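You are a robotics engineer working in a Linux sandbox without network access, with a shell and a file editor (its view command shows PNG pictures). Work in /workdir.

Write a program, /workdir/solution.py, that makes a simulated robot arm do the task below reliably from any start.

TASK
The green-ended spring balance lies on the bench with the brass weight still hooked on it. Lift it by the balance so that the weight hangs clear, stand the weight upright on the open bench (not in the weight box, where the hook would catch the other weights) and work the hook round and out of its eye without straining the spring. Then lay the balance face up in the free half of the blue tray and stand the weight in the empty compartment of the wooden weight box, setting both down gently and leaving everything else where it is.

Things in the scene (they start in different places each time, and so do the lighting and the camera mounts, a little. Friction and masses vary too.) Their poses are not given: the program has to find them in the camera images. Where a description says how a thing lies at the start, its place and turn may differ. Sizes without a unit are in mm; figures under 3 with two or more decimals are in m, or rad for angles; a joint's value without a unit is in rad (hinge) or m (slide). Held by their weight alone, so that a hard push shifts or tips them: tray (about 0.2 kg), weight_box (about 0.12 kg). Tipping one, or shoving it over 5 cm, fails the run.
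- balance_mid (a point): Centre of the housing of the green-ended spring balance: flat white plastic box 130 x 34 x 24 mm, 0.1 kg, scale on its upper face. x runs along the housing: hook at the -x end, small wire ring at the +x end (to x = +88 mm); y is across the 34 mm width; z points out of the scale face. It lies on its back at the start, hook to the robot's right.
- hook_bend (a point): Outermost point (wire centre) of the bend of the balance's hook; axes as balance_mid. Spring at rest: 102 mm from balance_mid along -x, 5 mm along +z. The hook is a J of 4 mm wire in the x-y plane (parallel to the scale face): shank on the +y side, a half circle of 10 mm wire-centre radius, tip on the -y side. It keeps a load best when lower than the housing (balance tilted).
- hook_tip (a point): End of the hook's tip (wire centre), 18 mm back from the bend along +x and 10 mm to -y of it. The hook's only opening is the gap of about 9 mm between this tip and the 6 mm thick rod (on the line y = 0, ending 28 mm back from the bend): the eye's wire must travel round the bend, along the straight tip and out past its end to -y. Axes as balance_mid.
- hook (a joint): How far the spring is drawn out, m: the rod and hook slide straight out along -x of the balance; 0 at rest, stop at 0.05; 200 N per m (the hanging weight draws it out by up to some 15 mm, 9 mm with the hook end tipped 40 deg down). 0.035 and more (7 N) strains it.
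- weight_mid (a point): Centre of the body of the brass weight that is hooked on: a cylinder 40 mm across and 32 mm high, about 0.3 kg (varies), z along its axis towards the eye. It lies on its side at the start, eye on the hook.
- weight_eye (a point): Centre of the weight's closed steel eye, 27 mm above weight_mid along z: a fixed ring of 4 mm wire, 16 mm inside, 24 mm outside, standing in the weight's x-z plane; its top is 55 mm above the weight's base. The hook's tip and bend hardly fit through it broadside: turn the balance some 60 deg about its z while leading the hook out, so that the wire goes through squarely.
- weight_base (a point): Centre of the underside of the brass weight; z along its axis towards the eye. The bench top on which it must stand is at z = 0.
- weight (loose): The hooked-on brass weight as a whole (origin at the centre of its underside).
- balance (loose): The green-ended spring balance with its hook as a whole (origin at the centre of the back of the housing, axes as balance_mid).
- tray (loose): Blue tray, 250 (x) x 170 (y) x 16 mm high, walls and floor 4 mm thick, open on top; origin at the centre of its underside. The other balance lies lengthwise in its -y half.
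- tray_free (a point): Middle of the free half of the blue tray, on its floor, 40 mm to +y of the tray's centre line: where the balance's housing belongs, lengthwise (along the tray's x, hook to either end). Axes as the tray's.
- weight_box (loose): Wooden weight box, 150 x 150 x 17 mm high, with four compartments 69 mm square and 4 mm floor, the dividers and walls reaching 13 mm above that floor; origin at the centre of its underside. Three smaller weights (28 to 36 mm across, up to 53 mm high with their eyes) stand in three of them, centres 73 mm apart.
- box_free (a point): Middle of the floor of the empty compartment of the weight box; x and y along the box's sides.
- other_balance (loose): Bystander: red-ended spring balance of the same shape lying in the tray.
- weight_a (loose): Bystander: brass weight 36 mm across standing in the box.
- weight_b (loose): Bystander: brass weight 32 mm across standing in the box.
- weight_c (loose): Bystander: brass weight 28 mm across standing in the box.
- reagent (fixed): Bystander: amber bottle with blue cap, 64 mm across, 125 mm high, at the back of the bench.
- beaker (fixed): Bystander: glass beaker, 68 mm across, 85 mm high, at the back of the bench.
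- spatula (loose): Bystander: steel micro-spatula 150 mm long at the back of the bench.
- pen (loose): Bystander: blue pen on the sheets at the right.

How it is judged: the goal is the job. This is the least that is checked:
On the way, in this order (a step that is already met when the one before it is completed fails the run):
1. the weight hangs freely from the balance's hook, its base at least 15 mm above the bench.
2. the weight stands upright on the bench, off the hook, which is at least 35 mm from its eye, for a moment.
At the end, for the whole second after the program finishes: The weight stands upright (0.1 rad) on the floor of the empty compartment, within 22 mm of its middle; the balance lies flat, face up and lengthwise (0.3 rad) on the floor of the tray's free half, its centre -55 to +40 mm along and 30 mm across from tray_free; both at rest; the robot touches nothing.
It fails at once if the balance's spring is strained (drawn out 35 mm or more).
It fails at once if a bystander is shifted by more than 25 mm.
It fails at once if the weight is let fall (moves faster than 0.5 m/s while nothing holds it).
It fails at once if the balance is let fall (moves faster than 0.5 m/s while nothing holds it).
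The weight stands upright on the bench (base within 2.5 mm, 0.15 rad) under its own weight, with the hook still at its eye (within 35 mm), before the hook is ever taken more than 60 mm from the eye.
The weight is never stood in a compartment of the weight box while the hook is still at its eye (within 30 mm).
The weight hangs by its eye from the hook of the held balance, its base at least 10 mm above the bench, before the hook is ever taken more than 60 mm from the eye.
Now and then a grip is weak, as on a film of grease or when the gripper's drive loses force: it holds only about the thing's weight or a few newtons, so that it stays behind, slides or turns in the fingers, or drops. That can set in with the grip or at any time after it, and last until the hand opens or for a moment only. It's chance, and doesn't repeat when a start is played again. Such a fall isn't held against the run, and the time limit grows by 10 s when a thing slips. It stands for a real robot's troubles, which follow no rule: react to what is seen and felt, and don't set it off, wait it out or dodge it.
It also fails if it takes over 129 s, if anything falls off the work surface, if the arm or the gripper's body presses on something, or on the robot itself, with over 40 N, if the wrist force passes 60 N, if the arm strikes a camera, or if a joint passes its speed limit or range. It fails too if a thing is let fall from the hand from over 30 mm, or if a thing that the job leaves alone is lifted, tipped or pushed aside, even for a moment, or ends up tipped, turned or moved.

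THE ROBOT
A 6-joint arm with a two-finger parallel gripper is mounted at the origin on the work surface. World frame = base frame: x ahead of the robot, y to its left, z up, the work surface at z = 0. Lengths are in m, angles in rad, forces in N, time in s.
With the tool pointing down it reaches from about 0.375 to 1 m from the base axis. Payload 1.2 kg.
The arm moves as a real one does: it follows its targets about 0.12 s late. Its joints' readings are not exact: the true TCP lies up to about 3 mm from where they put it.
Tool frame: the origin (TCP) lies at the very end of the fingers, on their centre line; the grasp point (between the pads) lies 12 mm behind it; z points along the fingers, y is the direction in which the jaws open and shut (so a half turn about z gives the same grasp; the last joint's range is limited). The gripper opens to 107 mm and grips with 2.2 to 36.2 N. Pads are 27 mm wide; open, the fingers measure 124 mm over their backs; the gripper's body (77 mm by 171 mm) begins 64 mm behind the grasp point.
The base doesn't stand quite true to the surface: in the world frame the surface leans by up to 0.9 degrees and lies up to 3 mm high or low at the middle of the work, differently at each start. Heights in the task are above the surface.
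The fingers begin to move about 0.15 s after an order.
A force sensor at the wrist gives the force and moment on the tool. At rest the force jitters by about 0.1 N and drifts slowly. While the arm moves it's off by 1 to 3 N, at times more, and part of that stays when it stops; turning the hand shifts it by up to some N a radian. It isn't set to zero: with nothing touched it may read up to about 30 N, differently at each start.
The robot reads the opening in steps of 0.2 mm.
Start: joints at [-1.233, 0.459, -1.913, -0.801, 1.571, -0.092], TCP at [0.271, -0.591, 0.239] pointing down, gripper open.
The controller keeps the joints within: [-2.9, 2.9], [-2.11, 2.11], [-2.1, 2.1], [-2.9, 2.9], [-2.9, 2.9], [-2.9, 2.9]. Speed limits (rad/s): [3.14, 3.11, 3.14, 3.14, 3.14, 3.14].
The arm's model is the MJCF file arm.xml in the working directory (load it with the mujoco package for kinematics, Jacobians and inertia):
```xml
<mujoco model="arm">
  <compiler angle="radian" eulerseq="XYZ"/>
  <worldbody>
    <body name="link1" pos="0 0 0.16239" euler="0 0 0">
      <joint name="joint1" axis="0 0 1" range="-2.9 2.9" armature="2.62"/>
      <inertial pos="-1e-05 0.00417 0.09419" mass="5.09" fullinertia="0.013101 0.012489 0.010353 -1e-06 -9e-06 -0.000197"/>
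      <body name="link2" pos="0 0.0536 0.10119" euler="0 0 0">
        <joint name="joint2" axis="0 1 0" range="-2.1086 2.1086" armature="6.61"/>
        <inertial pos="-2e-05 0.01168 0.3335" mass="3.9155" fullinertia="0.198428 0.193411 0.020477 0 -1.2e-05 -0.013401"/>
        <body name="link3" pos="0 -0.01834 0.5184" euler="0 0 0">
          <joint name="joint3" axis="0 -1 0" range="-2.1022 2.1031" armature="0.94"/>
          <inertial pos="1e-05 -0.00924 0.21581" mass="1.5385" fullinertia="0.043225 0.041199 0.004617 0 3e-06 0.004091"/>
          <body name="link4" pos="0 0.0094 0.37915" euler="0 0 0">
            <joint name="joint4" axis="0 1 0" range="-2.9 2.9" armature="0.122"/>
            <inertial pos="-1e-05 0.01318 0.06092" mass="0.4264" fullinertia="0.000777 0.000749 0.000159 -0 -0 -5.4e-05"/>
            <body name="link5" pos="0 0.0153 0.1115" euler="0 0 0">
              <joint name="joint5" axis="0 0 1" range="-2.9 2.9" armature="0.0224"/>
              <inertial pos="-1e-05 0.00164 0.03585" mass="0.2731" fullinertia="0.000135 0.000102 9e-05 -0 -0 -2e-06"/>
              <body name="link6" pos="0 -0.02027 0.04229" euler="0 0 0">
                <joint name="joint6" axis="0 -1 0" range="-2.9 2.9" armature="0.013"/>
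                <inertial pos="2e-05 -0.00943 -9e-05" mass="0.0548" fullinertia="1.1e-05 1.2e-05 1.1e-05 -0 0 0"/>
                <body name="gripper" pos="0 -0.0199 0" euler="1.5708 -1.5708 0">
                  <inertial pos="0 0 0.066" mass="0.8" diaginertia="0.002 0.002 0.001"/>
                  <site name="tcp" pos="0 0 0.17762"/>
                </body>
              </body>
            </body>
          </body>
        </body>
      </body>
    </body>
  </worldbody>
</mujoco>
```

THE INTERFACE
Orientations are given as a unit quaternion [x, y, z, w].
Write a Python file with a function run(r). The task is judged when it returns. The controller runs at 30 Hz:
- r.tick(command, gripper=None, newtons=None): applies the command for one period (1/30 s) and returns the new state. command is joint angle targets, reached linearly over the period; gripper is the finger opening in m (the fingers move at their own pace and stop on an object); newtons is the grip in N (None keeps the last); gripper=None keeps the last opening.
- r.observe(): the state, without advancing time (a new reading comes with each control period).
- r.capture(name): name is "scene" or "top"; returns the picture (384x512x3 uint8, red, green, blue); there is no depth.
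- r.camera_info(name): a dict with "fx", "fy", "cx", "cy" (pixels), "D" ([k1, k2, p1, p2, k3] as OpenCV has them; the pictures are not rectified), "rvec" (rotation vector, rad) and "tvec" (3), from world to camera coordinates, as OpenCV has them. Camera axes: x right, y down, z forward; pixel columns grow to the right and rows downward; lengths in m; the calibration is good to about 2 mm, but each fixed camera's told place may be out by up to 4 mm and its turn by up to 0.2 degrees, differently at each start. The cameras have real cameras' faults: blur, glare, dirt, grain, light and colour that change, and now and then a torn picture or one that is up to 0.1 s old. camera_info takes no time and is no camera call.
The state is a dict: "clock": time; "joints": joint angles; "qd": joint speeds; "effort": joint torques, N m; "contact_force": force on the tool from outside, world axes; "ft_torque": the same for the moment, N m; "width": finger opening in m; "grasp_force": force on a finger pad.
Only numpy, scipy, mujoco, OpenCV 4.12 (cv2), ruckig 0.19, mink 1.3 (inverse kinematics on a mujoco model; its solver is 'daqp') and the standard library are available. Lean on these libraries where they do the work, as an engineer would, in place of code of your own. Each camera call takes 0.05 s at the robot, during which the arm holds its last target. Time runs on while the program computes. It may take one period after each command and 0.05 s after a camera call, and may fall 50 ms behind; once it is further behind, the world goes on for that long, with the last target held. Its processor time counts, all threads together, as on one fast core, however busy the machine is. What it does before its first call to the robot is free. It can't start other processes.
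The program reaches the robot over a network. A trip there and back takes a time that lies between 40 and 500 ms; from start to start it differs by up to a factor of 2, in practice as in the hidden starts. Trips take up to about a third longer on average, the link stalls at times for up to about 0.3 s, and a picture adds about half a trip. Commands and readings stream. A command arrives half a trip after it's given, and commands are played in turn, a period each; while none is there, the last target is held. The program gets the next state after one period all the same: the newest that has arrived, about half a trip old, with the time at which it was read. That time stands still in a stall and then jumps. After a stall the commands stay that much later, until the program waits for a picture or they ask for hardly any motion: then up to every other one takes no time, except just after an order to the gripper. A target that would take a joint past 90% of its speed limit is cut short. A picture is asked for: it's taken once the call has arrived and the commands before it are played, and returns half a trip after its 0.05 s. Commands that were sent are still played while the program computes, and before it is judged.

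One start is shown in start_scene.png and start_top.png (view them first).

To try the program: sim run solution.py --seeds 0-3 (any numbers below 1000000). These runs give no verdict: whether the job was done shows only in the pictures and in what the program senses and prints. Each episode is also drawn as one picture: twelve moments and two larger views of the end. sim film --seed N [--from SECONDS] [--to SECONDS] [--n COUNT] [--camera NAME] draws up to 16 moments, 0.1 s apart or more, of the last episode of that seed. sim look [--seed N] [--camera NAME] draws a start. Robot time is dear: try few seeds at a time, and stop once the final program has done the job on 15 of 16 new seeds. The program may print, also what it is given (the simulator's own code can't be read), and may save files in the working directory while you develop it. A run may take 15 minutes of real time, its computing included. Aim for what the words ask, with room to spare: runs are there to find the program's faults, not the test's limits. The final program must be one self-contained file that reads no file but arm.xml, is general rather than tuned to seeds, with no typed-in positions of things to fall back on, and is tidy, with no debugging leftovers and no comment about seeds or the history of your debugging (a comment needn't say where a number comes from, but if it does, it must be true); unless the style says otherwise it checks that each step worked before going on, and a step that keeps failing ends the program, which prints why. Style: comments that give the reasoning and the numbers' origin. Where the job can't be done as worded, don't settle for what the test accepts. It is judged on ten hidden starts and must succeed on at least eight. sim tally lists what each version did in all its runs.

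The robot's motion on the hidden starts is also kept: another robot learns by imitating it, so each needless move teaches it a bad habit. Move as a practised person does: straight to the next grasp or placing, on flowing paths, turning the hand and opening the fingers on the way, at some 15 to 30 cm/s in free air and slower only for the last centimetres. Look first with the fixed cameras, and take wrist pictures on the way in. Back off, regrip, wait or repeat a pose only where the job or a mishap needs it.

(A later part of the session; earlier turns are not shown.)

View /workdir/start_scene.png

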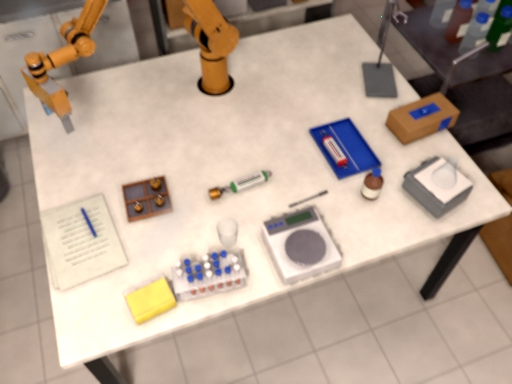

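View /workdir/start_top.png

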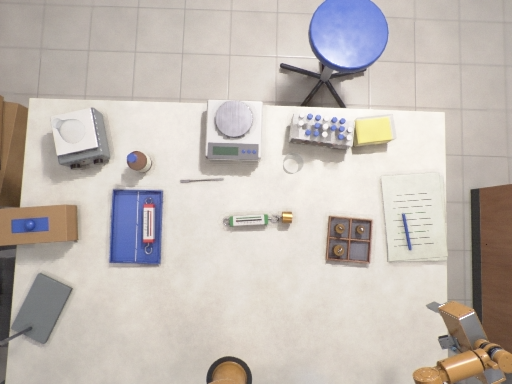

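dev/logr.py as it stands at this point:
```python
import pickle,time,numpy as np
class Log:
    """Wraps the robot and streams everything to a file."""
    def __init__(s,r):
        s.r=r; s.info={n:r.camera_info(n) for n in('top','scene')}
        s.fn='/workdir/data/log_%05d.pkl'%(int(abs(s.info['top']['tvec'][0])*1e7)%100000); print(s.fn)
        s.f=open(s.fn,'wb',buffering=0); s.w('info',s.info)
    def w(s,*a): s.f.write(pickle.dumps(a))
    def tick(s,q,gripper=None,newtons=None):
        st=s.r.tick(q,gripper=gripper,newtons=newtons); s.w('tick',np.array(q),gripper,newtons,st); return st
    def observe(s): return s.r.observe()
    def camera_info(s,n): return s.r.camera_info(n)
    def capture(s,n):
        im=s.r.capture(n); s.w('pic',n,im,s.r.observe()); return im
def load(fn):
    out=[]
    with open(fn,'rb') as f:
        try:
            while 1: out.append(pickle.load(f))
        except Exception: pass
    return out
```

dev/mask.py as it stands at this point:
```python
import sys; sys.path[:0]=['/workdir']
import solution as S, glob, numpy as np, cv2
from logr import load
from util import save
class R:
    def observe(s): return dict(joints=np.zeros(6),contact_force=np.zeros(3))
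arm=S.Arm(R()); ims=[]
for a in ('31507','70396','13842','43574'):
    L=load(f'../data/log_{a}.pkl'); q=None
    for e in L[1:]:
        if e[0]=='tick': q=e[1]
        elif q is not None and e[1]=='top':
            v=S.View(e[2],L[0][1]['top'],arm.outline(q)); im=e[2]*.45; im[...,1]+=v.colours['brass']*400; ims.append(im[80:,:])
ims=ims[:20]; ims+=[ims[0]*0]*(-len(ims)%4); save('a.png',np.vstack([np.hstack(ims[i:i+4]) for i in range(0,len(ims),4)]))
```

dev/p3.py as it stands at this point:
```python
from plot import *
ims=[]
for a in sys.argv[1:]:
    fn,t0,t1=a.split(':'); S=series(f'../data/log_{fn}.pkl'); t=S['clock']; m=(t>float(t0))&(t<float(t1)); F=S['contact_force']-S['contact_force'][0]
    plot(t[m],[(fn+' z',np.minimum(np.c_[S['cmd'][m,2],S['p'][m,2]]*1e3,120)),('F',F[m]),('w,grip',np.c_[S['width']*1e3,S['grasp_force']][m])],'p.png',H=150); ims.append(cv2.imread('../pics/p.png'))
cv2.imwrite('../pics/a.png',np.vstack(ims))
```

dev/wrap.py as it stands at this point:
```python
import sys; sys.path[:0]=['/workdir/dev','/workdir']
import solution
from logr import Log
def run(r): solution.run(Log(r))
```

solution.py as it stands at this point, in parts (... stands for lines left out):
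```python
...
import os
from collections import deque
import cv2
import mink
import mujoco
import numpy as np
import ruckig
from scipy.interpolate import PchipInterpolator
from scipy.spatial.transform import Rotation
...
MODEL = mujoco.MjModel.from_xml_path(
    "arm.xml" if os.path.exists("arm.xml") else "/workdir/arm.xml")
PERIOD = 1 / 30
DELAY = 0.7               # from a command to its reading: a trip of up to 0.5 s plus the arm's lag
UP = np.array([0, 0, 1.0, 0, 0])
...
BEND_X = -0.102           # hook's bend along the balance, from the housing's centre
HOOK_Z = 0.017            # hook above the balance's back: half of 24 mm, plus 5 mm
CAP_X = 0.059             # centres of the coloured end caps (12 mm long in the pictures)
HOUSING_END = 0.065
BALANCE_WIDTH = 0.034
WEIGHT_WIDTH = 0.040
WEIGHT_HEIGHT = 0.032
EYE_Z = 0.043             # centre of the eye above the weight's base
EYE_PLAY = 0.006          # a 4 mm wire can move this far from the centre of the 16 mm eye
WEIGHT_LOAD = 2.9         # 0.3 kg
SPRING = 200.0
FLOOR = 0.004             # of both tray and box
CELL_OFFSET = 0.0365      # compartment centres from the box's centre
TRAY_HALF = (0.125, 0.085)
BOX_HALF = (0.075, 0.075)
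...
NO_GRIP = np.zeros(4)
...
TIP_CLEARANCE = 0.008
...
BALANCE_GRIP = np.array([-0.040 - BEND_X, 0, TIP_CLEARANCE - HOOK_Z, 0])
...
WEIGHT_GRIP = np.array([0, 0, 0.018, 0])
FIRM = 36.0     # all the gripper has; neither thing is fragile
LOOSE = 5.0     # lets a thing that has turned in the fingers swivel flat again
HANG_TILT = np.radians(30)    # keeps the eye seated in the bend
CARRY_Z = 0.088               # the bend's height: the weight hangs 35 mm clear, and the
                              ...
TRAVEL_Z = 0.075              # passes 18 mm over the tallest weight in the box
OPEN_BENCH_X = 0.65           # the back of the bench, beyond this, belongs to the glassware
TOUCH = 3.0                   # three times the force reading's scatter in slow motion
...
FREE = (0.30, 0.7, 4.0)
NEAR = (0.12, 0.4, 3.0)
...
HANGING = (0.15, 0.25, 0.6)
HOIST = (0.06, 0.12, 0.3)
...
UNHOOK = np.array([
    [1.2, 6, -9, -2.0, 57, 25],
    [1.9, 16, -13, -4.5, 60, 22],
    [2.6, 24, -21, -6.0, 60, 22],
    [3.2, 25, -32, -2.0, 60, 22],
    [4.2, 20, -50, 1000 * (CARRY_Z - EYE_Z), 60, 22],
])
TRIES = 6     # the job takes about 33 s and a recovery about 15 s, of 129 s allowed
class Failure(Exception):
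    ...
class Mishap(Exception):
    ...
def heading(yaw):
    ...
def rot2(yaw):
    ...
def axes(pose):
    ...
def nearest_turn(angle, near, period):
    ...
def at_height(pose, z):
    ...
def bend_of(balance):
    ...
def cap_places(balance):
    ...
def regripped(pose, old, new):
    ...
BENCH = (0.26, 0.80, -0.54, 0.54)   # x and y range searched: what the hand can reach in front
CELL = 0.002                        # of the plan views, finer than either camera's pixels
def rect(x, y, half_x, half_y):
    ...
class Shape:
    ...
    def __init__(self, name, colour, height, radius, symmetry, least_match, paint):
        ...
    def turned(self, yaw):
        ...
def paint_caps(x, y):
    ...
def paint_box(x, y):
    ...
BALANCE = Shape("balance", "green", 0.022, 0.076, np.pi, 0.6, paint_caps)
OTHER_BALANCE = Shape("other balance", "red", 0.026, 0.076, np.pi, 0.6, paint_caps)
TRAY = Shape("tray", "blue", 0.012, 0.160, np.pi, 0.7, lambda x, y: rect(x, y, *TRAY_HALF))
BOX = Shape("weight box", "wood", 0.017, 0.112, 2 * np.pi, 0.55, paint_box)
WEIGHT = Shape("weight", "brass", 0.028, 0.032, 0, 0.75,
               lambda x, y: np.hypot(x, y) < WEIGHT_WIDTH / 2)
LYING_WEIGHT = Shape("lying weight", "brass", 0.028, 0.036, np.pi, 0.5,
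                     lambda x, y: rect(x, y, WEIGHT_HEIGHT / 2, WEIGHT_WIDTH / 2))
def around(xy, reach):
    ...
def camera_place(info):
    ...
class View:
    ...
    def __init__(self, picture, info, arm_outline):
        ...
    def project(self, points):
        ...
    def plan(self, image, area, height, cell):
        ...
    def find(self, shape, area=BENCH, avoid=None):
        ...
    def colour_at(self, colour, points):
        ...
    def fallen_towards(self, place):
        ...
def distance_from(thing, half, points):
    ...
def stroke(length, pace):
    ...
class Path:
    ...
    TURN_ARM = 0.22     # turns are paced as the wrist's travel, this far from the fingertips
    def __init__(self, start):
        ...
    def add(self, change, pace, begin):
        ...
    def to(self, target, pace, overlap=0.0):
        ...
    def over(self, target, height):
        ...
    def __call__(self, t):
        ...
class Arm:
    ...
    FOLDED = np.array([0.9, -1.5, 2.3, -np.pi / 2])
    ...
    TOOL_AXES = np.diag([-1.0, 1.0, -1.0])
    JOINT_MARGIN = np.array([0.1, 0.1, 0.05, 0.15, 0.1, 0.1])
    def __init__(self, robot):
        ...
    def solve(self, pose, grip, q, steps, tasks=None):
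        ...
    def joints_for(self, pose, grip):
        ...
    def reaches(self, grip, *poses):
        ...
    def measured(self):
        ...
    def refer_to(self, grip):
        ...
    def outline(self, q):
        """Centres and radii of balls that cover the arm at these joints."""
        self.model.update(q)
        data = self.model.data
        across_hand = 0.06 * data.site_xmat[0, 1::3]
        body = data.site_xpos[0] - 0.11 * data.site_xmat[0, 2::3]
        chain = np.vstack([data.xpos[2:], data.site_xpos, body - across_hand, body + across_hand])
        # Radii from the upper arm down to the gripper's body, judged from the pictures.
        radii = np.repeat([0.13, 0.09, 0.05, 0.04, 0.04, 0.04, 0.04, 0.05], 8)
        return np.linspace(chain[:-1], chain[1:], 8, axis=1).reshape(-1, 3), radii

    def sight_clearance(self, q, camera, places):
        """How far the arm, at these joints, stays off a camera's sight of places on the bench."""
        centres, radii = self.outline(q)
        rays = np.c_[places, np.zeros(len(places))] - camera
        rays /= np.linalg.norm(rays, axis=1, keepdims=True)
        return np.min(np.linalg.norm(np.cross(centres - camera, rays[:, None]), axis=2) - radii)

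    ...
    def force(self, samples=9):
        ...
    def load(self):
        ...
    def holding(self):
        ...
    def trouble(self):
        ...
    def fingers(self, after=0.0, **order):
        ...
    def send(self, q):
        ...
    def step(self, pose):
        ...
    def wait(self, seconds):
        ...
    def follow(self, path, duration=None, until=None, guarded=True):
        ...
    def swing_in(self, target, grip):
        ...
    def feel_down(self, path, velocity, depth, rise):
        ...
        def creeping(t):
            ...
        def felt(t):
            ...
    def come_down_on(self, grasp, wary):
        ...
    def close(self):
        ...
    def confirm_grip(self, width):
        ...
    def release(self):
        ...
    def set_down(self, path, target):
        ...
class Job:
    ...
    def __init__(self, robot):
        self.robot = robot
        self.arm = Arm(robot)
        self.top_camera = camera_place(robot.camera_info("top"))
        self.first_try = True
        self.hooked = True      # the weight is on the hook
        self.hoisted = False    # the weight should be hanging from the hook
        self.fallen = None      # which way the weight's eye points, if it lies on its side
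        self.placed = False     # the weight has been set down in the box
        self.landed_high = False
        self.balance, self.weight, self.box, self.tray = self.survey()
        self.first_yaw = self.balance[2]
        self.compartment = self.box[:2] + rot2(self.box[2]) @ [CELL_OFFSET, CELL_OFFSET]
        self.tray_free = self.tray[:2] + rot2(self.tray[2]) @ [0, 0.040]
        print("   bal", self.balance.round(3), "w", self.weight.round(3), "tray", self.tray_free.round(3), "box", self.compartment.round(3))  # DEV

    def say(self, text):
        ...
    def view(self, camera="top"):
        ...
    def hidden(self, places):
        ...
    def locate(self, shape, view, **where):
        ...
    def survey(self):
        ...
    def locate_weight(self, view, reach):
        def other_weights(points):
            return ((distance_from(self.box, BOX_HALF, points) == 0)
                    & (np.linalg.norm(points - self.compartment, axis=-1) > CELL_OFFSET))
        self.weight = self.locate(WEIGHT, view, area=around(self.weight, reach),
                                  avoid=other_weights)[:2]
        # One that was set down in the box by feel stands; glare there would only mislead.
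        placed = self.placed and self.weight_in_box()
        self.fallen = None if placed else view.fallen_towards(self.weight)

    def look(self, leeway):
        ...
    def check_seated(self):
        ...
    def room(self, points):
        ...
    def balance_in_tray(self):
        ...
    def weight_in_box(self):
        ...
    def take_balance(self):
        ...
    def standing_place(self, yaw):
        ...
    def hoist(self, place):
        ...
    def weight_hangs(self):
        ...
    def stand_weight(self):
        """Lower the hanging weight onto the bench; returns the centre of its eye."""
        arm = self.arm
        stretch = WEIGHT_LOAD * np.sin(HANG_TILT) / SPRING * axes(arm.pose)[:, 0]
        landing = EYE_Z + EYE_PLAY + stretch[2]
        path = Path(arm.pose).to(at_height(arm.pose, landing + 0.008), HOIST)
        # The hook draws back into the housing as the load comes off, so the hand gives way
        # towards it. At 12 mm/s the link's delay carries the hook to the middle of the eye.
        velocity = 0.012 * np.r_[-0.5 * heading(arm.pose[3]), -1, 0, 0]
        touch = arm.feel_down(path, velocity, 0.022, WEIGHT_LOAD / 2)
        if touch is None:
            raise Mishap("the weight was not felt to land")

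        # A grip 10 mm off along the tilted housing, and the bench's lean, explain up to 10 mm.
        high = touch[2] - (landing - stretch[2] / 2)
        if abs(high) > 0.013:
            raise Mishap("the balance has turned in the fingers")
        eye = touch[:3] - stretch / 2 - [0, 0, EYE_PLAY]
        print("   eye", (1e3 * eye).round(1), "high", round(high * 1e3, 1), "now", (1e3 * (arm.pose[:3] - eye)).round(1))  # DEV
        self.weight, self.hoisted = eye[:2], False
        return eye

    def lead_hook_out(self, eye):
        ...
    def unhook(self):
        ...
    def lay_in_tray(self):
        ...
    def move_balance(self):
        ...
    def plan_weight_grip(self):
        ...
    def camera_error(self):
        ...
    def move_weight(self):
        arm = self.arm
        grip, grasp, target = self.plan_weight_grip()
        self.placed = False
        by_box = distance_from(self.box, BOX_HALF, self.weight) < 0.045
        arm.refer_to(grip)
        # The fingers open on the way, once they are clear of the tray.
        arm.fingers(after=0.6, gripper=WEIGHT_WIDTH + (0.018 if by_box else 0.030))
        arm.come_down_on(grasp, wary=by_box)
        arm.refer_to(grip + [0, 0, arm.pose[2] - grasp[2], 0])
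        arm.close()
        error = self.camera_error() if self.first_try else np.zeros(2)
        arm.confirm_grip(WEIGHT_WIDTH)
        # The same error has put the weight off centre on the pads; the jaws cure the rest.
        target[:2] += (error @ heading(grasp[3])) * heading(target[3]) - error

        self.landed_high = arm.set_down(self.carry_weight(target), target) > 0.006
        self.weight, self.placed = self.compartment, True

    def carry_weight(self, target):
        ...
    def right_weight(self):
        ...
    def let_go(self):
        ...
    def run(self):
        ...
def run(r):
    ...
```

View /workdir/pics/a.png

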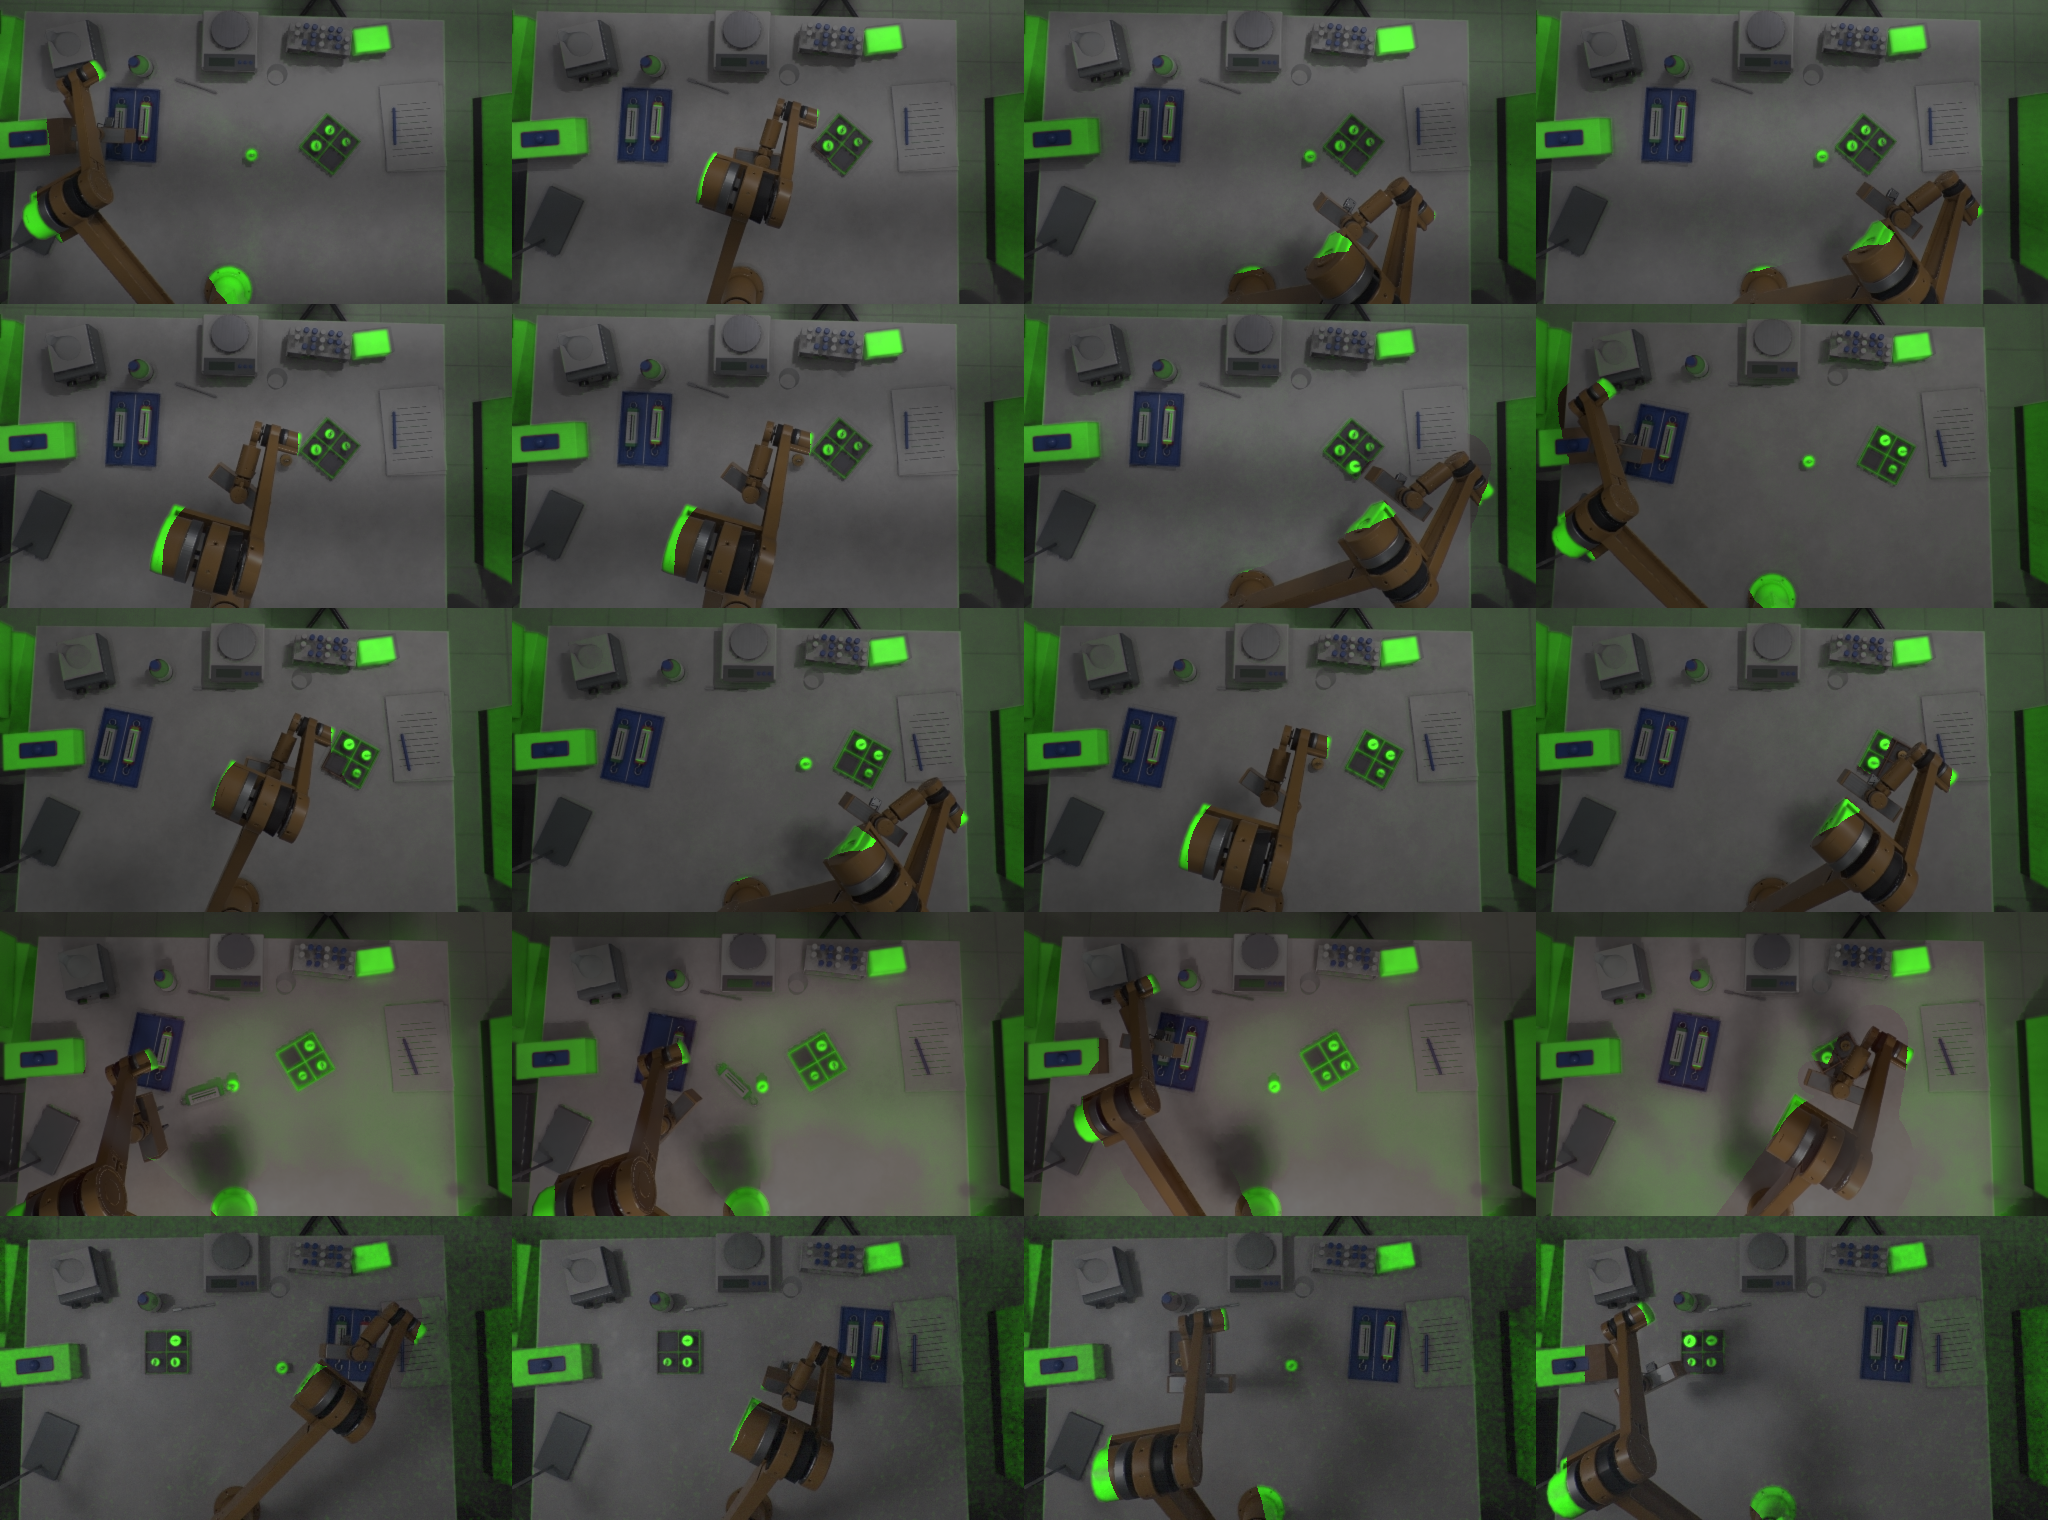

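```bash
cd /workdir; python - <<'E'
s=open('solution.py').read()
def rep(a,b):
    global s
    assert s.count(a)==1,a
    s=s.replace(a,b)
a=s.index("        across_hand = 0.06"); b=s.index("    def sight_clearance")
s=s[:a]+'''        shoulder, elbow, wrist, _, flange = data.xpos[2:7]
        tcp, left, jaws = data.site_xpos[0], data.xmat[3, 1::3], data.site_xmat[0, 1::3]
        body = tcp - 0.11 * data.site_xmat[0, 2::3]
        # Ends and radius of each part, judged from the pictures.
        parts = [(shoulder, elbow, 0.09), (elbow - 0.03 * left, elbow + 0.09 * left, 0.10),
                 (elbow - 0.04 * left, wrist - 0.04 * left, 0.045),
                 (wrist, wrist - 0.08 * left, 0.045), (wrist, flange, 0.045), (flange, tcp, 0.04),
                 (body - 0.06 * jaws, body + 0.06 * jaws, 0.055)]
        return (np.vstack([np.linspace(a, b, 8) for a, b, _ in parts]),
                np.repeat([radius for _, _, radius in parts], 8))

'''+s[b:]
rep('''        self.weight = self.locate(WEIGHT, view, area=around(self.weight, reach),
                                  avoid=other_weights)[:2]
''','''        found = view.find(WEIGHT, around(self.weight, reach), other_weights)
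        if found is None:
            open_bench = (BENCH[0], OPEN_BENCH_X + 0.02, *BENCH[2:])
            found = self.locate(WEIGHT, view, area=open_bench, avoid=other_weights)
        self.weight = found[:2]
''')
open('solution.py','w').write(s)
E
cat > dev/topple.py <<'E'
import sys; sys.path[:0]=['/workdir/dev','/workdir']
import solution as S
from logr import Log
def run(r):
    real=S.View.fallen_towards; n=[0]
    def fake(v,p):
        n[0]+=1; f=real(v,p); print('   fallen',f); return 1.0 if n[0]==1 else f
    S.View.fallen_towards=fake; S.run(Log(r))
E
sim run dev/topple.py --seeds 14-15 | grep -v -e "in box" -e "in tray"; cd dev; python mask.py; python p3.py 31507:20:80; cp ../pics/a.png ../pics/b.png; python mask.py
```

View /workdir/pics/a.png

View /workdir/pics/b.png

```text
seed 14: ran (75.85 s, 0.46 s of it while the program computed)
  peaks (forces smoothed over 0.04 s; joint_speed as a share of its limit): {'wrist_N': 18.34, 'joint_speed': 0.44}
  printed:
    /workdir/data/log_31507.pkl
       bal [0.603 0.041 1.683] w [ 0.618 -0.087] tray [0.551 0.382] box [ 0.448 -0.34 ]
       hang 3.78
       eye [460.8 -67.1  45. ] high 2.0 now [ 0.1 -0.5  0.4]
       cap 0.32 0.0 0.32
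       load after -0.09 abs [-0.3  0.5 -0.8]
     17.5 s: the weight is off the hook
       touch -2.1
       fallen None
       moved [-4.9  0.9]
       touch -0.2
       touch 1.8
       fallen 4.7421718753834785
       touch -0.1
       touch -5.6
       fallen None
       touch 1.9
     73.8 s: done: the balance is in the tray and the weight in the box
seed 15: ran (74.63 s, 0.47 s of it while the program computed)
  peaks (forces smoothed over 0.04 s; joint_speed as a share of its limit): {'wrist_N': 17.71, 'joint_speed': 0.47}
  printed:
    /workdir/data/log_70396.pkl
       bal [ 0.552 -0.014  1.74 ] w [ 0.575 -0.14 ] tray [0.518 0.453] box [ 0.47  -0.333]
       hang 3.56
       eye [ 461.3 -117.8   43.5] high 0.5 now [ 0.1 -0.7 -0.1]
       cap 0.23 0.0 0.23
       load after 0.06 abs [ 0.  -0.2 -0.8]
     17.1 s: the weight is off the hook
       touch 6.4
       fallen None
       moved [-0.8  2.5]
       touch 1.6
       touch 1.7
       fallen 4.738992662351352
       touch -0.1
       touch -3.9
       fallen None
       touch -3.9
     72.5 s: done: the balance is in the tray and the weight in the box
seed 14 drawn, picture: /workdir/pics/film_47_14.png
seed 15 drawn, picture: /workdir/pics/film_47_15.png
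2 run
```

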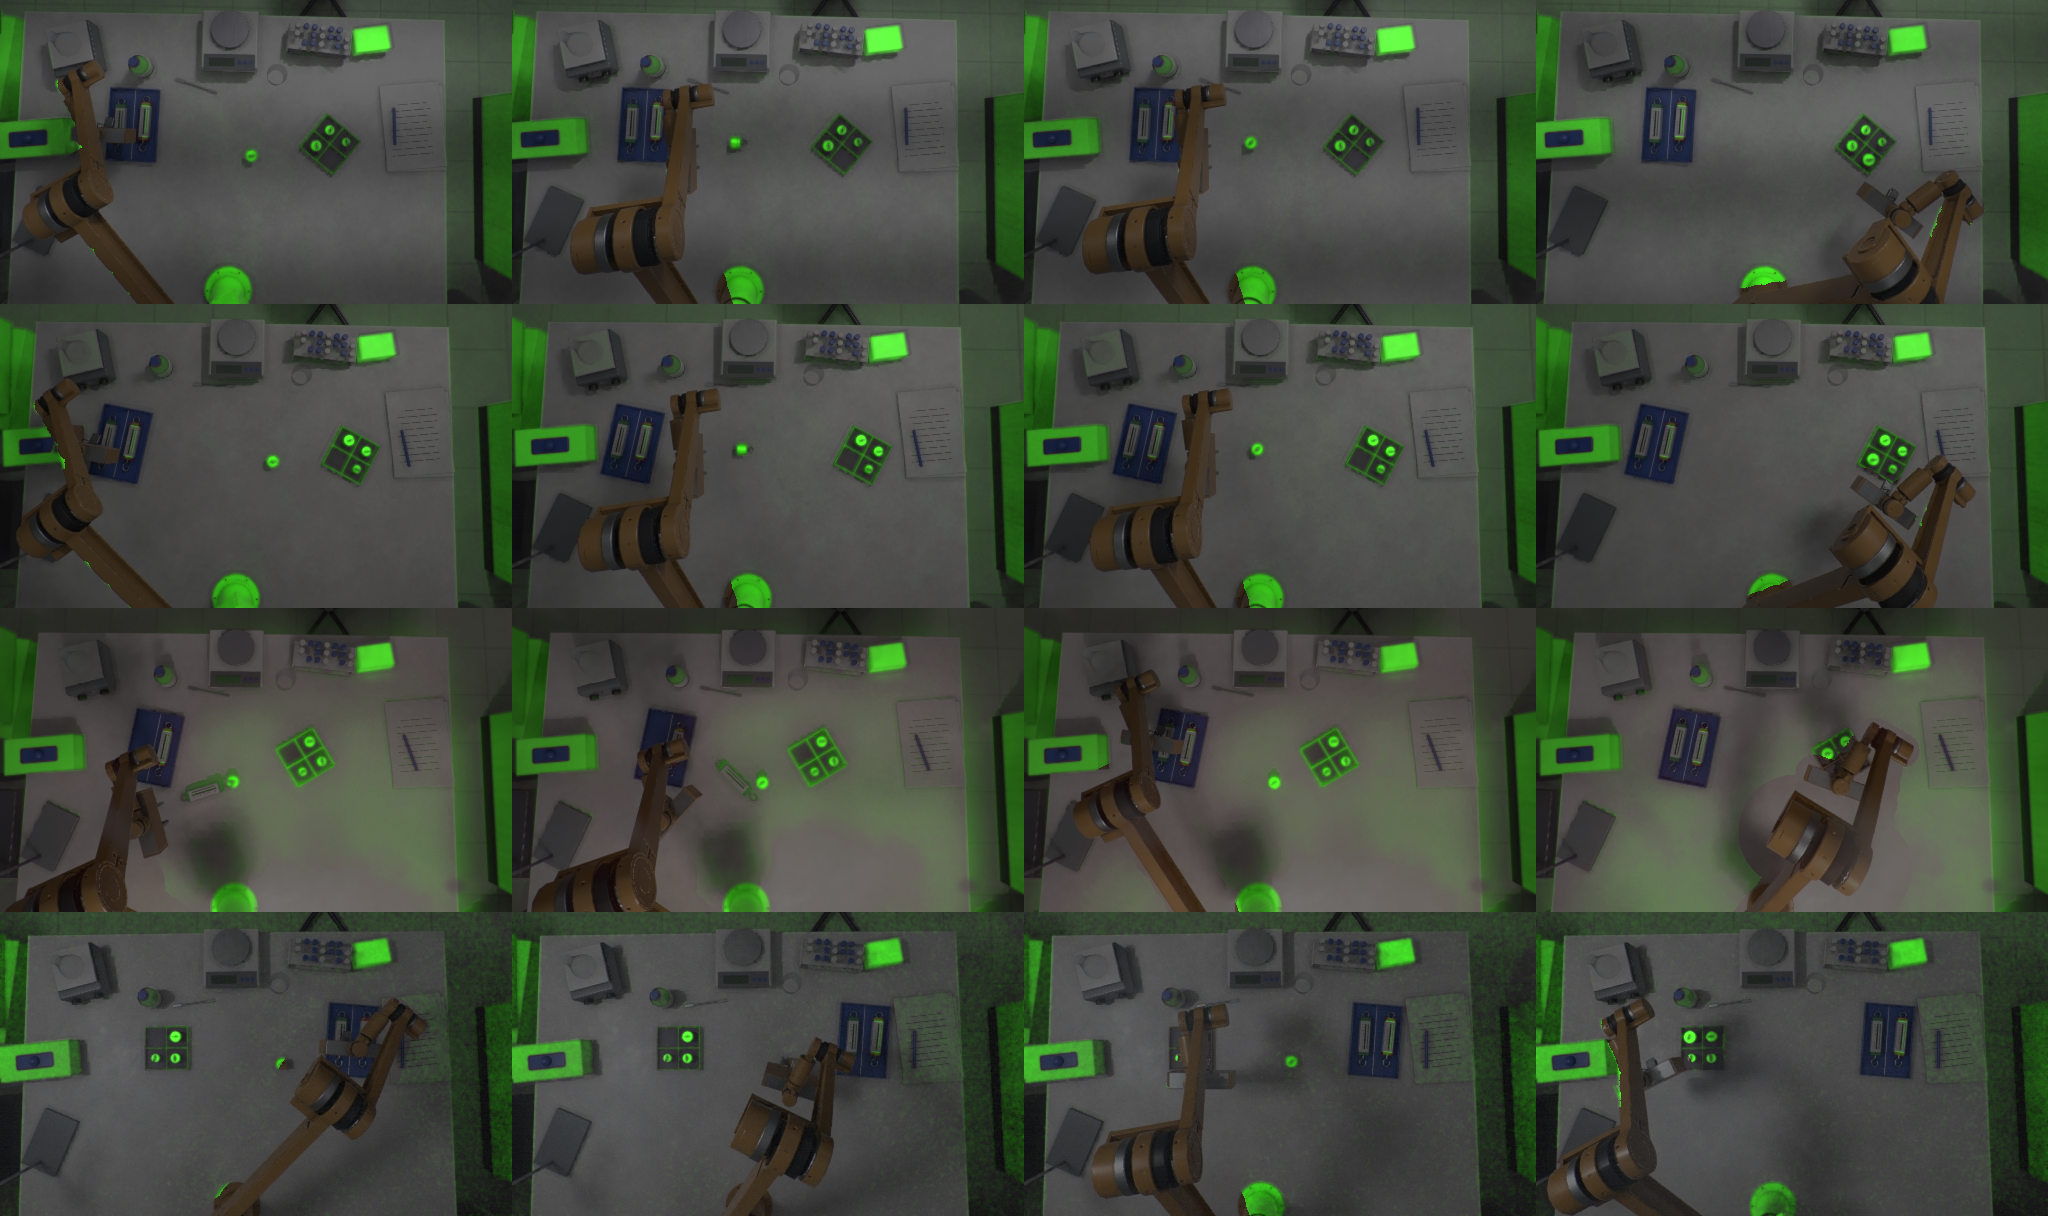

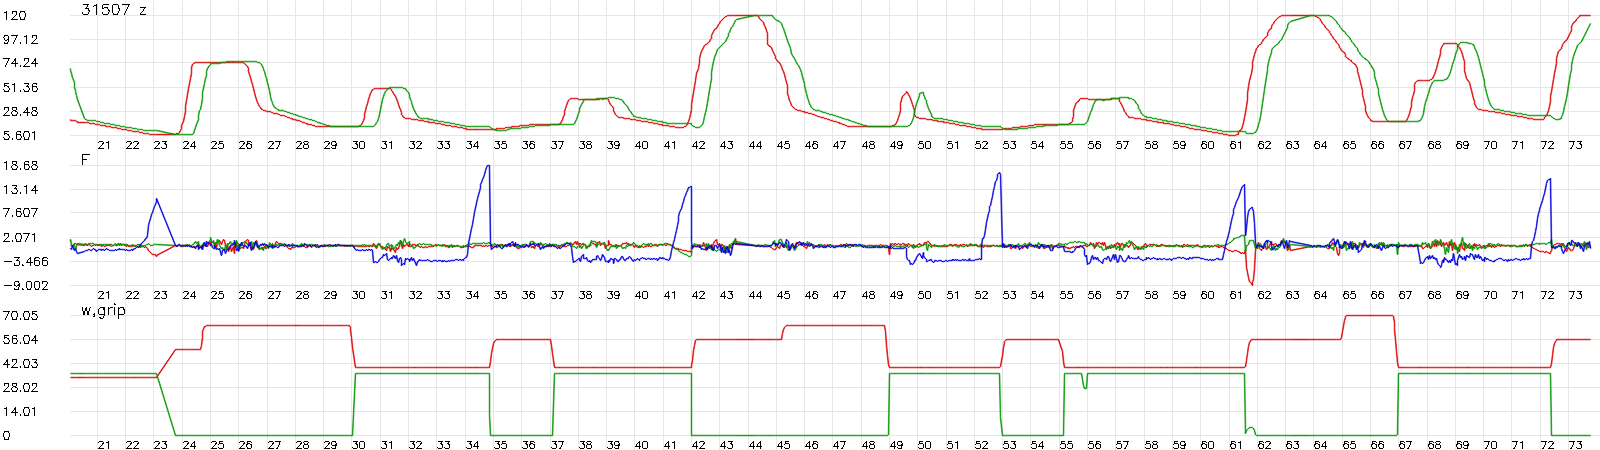

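```bash
cd /workdir; python - <<'E'
s=open('solution.py').read()
def rep(a,b):
    global s
    assert s.count(a)==1,a
    s=s.replace(a,b)
rep("        self.weight, self.hoisted = eye[:2], False\n","        self.weight, self.weight_seen = eye[:2], False\n        self.hoisted, self.fallen = False, None\n")
rep("        self.weight = found[:2]\n","        self.weight, self.weight_seen = found[:2], True\n")
rep('''        # The same error has put the weight off centre on the pads; the jaws cure the rest.
        target[:2] += (error @ heading(grasp[3])) * heading(target[3]) - error
''','''        target[:2] -= error
        if self.weight_seen:
            # The same error has put it off centre along the pads; across them it is centred.
            target[:2] += (error @ heading(grasp[3])) * heading(target[3])
''')
rep('''        self.first_try = True
        self.hooked = True      # the weight is on the hook
        self.hoisted = False    # the weight should be hanging from the hook
        self.fallen = None      # which way the weight's eye points, if it lies on its side
        self.placed = False     # the weight has been set down in the box
        self.landed_high = False
''','''        self.first_try = True
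        # What is known of the weight:
        self.hooked = True          # it is on the hook
        self.hoisted = False        # it should be hanging from the hook
        self.weight_seen = True     # its place comes from a picture rather than from feel
        self.fallen = None          # which way its eye points, if it lies on its side
        self.placed = False         # it has been set down in the box
        self.landed_high = False    # and touched there suspiciously early
''')
rep("elbow - 0.04 * left, wrist - 0.04 * left, 0.045","elbow - 0.04 * left, wrist - 0.04 * left, 0.05")
open('solution.py','w').write(s)
E
sim run dev/wrap.py --seeds 100-107 | grep -v -e drawn -e "^  printed"
```

```text
seed 100: ran (41.38 s, 0.47 s of it while the program computed)
  peaks (forces smoothed over 0.04 s; joint_speed as a share of its limit): {'wrist_N': 16.04, 'joint_speed': 0.44}
    /workdir/data/log_97094.pkl
       bal [0.554 0.061 1.743] w [ 0.576 -0.068] tray [0.484 0.429] box [ 0.513 -0.373]
       hang 3.63
       eye [461.7 -49.7  39.5] high -3.5 now [ 0.1 -0.4  0.6]
       cap 0.2 -12.0 0.2
       load after 0.02 abs [ 0.1  0.  -1. ]
     17.7 s: the weight is off the hook
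       touch 13.2
       in box [ 0.1388 -0.2959]
       moved [-4.8 -3. ]
       in box [ 0.1426 -0.2917]
       cam [-2.  -6.5]
     27.0 s: the thing has left the fingers
       in box [ 0.1228 -0.2927]
       in tray 0.013 -0.0067 0.003
       in box [ 0.1228 -0.2927]
       touch 0.3
       in box [-0.0007  0.0095]
       in box [-0.0007  0.0095]
       in tray 0.0133 -0.0066 -0.004
     39.2 s: done: the balance is in the tray and the weight in the box
seed 101: ran (33.15 s, 0.47 s of it while the program computed)
  peaks (forces smoothed over 0.04 s; joint_speed as a share of its limit): {'wrist_N': 14.32, 'joint_speed': 0.42}
    /workdir/data/log_37695.pkl
       bal [0.425 0.071 2.645] w [0.536 0.009] tray [ 0.445 -0.181] box [0.581 0.265]
       hang 3.4
       eye [408.5 105.4  39.9] high -3.1 now [-0.   0.   1.5]
       cap 0.14 -4.0 0.14
       load after 0.13 abs [-0.2  0.4 -1.1]
     17.1 s: the weight is off the hook
       touch 3.3
       in box [-0.2159  0.0924]
       moved [-1.2 -0.8]
       in box [-0.2171  0.0931]
       cam [1.  0.9]
       touch 1.8
       in box [-0.0027 -0.0002]
       in box [-0.0027 -0.0002]
       in tray 0.0093 0.0012 -0.002
     31.2 s: done: the balance is in the tray and the weight in the box
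seed 102: ran (33.52 s, 0.47 s of it while the program computed)
  peaks (forces smoothed over 0.04 s; joint_speed as a share of its limit): {'wrist_N': 11.84, 'joint_speed': 0.47}
    /workdir/data/log_14624.pkl
       bal [0.466 0.011 2.181] w [ 0.539 -0.097] tray [0.492 0.461] box [ 0.538 -0.376]
       hang 3.78
       eye [494.7 -76.7  43. ] high 0.0 now [-0.4  0.5  2.3]
       cap 0.27 4.0 0.27
       load after 0.02 abs [-0.2  0.1 -1. ]
     15.7 s: the weight is off the hook
       touch 4.6
       in box [ 0.3023 -0.0174]
       moved [3.2 3.4]
       in box [ 0.3051 -0.0211]
       cam [4.2 4.6]
       touch -2.4
       in box [-0.0019  0.0001]
       in box [-0.0019  0.0001]
       in tray 0.0104 0.0048 0.003
     31.8 s: done: the balance is in the tray and the weight in the box
seed 103: ran (32.52 s, 0.48 s of it while the program computed)
  peaks (forces smoothed over 0.04 s; joint_speed as a share of its limit): {'wrist_N': 13.5, 'joint_speed': 0.45}
    /workdir/data/log_64090.pkl
       bal [0.571 0.006 1.708] w [ 0.59  -0.124] tray [ 0.542 -0.306] box [0.599 0.264]
       hang 3.69
       eye [460.8 -96.2  46.9] high 3.9 now [-0.   0.4  2.1]
       cap 0.09 4.0 0.09
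       load after -0.27 abs [-0.1  0.2 -1. ]
     16.3 s: the weight is off the hook
       touch -0.3
       in box [-0.2481  0.295 ]
       in box [-0.2481  0.295 ]
       touch 1.7
       in box [0.006  0.0005]
       in box [0.006  0.0005]
       in tray 0.0014 0.0104 -0.011
     30.7 s: done: the balance is in the tray and the weight in the box
seed 104: ran (33.5 s, 0.47 s of it while the program computed)
  peaks (forces smoothed over 0.04 s; joint_speed as a share of its limit): {'wrist_N': 13.65, 'joint_speed': 0.5}
    /workdir/data/log_62005.pkl
       bal [0.576 0.121 2.065] w [0.634 0.007] tray [0.5   0.357] box [ 0.519 -0.294]
       hang 3.92
       eye [483.4 -16.3  45. ] high 2.0 now [-0.2  0.3  2. ]
       cap 0.12 0.0 0.12
       load after 0.37 abs [-0.6 -0.2 -1.4]
     16.5 s: the weight is off the hook
       touch 3.6
       in box [0.2573 0.1102]
       moved [-3.6 -0.9]
       in box [0.2555 0.1134]
       touch -2.1
       in box [-0.0017  0.0002]
       in box [-0.0017  0.0002]
       in tray 0.0037 -0.0019 -0.034
     31.6 s: done: the balance is in the tray and the weight in the box
seed 105: ran (33.37 s, 0.47 s of it while the program computed)
  peaks (forces smoothed over 0.04 s; joint_speed as a share of its limit): {'wrist_N': 13.24, 'joint_speed': 0.5}
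    /workdir/data/log_13446.pkl
       bal [ 0.573 -0.051  1.744] w [ 0.596 -0.179] tray [0.631 0.313] box [ 0.497 -0.333]
       hang 3.84
       eye [ 461.1 -156.    47.2] high 4.2 now [-0.1  0.6  2.5]
       cap 0.27 8.0 0.27
       load after 0.07 abs [-0.2 -0.4 -0.7]
     15.8 s: the weight is off the hook
       touch 0.0
       in box [0.1801 0.0143]
       moved [3.9 2.5]
       in box [0.1821 0.0101]
       cam [8.3 7.1]
       touch 0.2
       in box [ 0.0025 -0.001 ]
       in box [ 0.0025 -0.001 ]
       in tray 0.0106 0.0071 0.014
     31.6 s: done: the balance is in the tray and the weight in the box
seed 106: ran (46.75 s, 0.77 s of it while the program computed)
  peaks (forces smoothed over 0.04 s; joint_speed as a share of its limit): {'wrist_N': 15.3, 'joint_speed': 0.39}
    /workdir/data/log_05378.pkl
       bal [0.409 0.122 2.687] w [0.527 0.066] tray [ 0.467 -0.208] box [0.586 0.341]
      7.3 s: the thing has left the fingers
     13.6 s: the thing has left the fingers
       hang 3.51
       eye [408.3  35.5  40.5] high -2.5 now [-0.1  0.1  1.7]
       cap 0.17 4.0 0.17
       load after -0.05 abs [ 0.1 -0.1 -0.9]
     30.4 s: the weight is off the hook
       touch -1.7
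       in box [-0.3193 -0.1509]
       in box [-0.3193 -0.1509]
       touch 5.0
       in box [ 0.0008 -0.001 ]
       in box [ 0.0008 -0.001 ]
       in tray 0.0097 -0.0021 -0.0
     44.9 s: done: the balance is in the tray and the weight in the box
seed 107: ran (33.78 s, 0.48 s of it while the program computed)
  peaks (forces smoothed over 0.04 s; joint_speed as a share of its limit): {'wrist_N': 12.74, 'joint_speed': 0.47}
    /workdir/data/log_85515.pkl
       bal [ 0.52  -0.     1.765] w [ 0.546 -0.127] tray [0.578 0.301] box [ 0.428 -0.312]
       hang 3.69
       eye [ 461.7 -108.7   41.5] high -1.5 now [-0.1  0.5  2.3]
       cap 0.16 -4.0 0.16
       load after 0.12 abs [-0.4 -0.  -1.2]
     16.5 s: the weight is off the hook
       touch -1.0
       in box [-0.0268 -0.2043]
       moved [-0.4 -0.3]
       in box [-0.0264 -0.204 ]
       cam [-0.3 -8. ]
       touch 1.2
       in box [ 0.0009 -0.0013]
       in box [ 0.0009 -0.0013]
       in tray 0.0147 -0.0079 -0.005
     31.9 s: done: the balance is in the tray and the weight in the box
8 run
```

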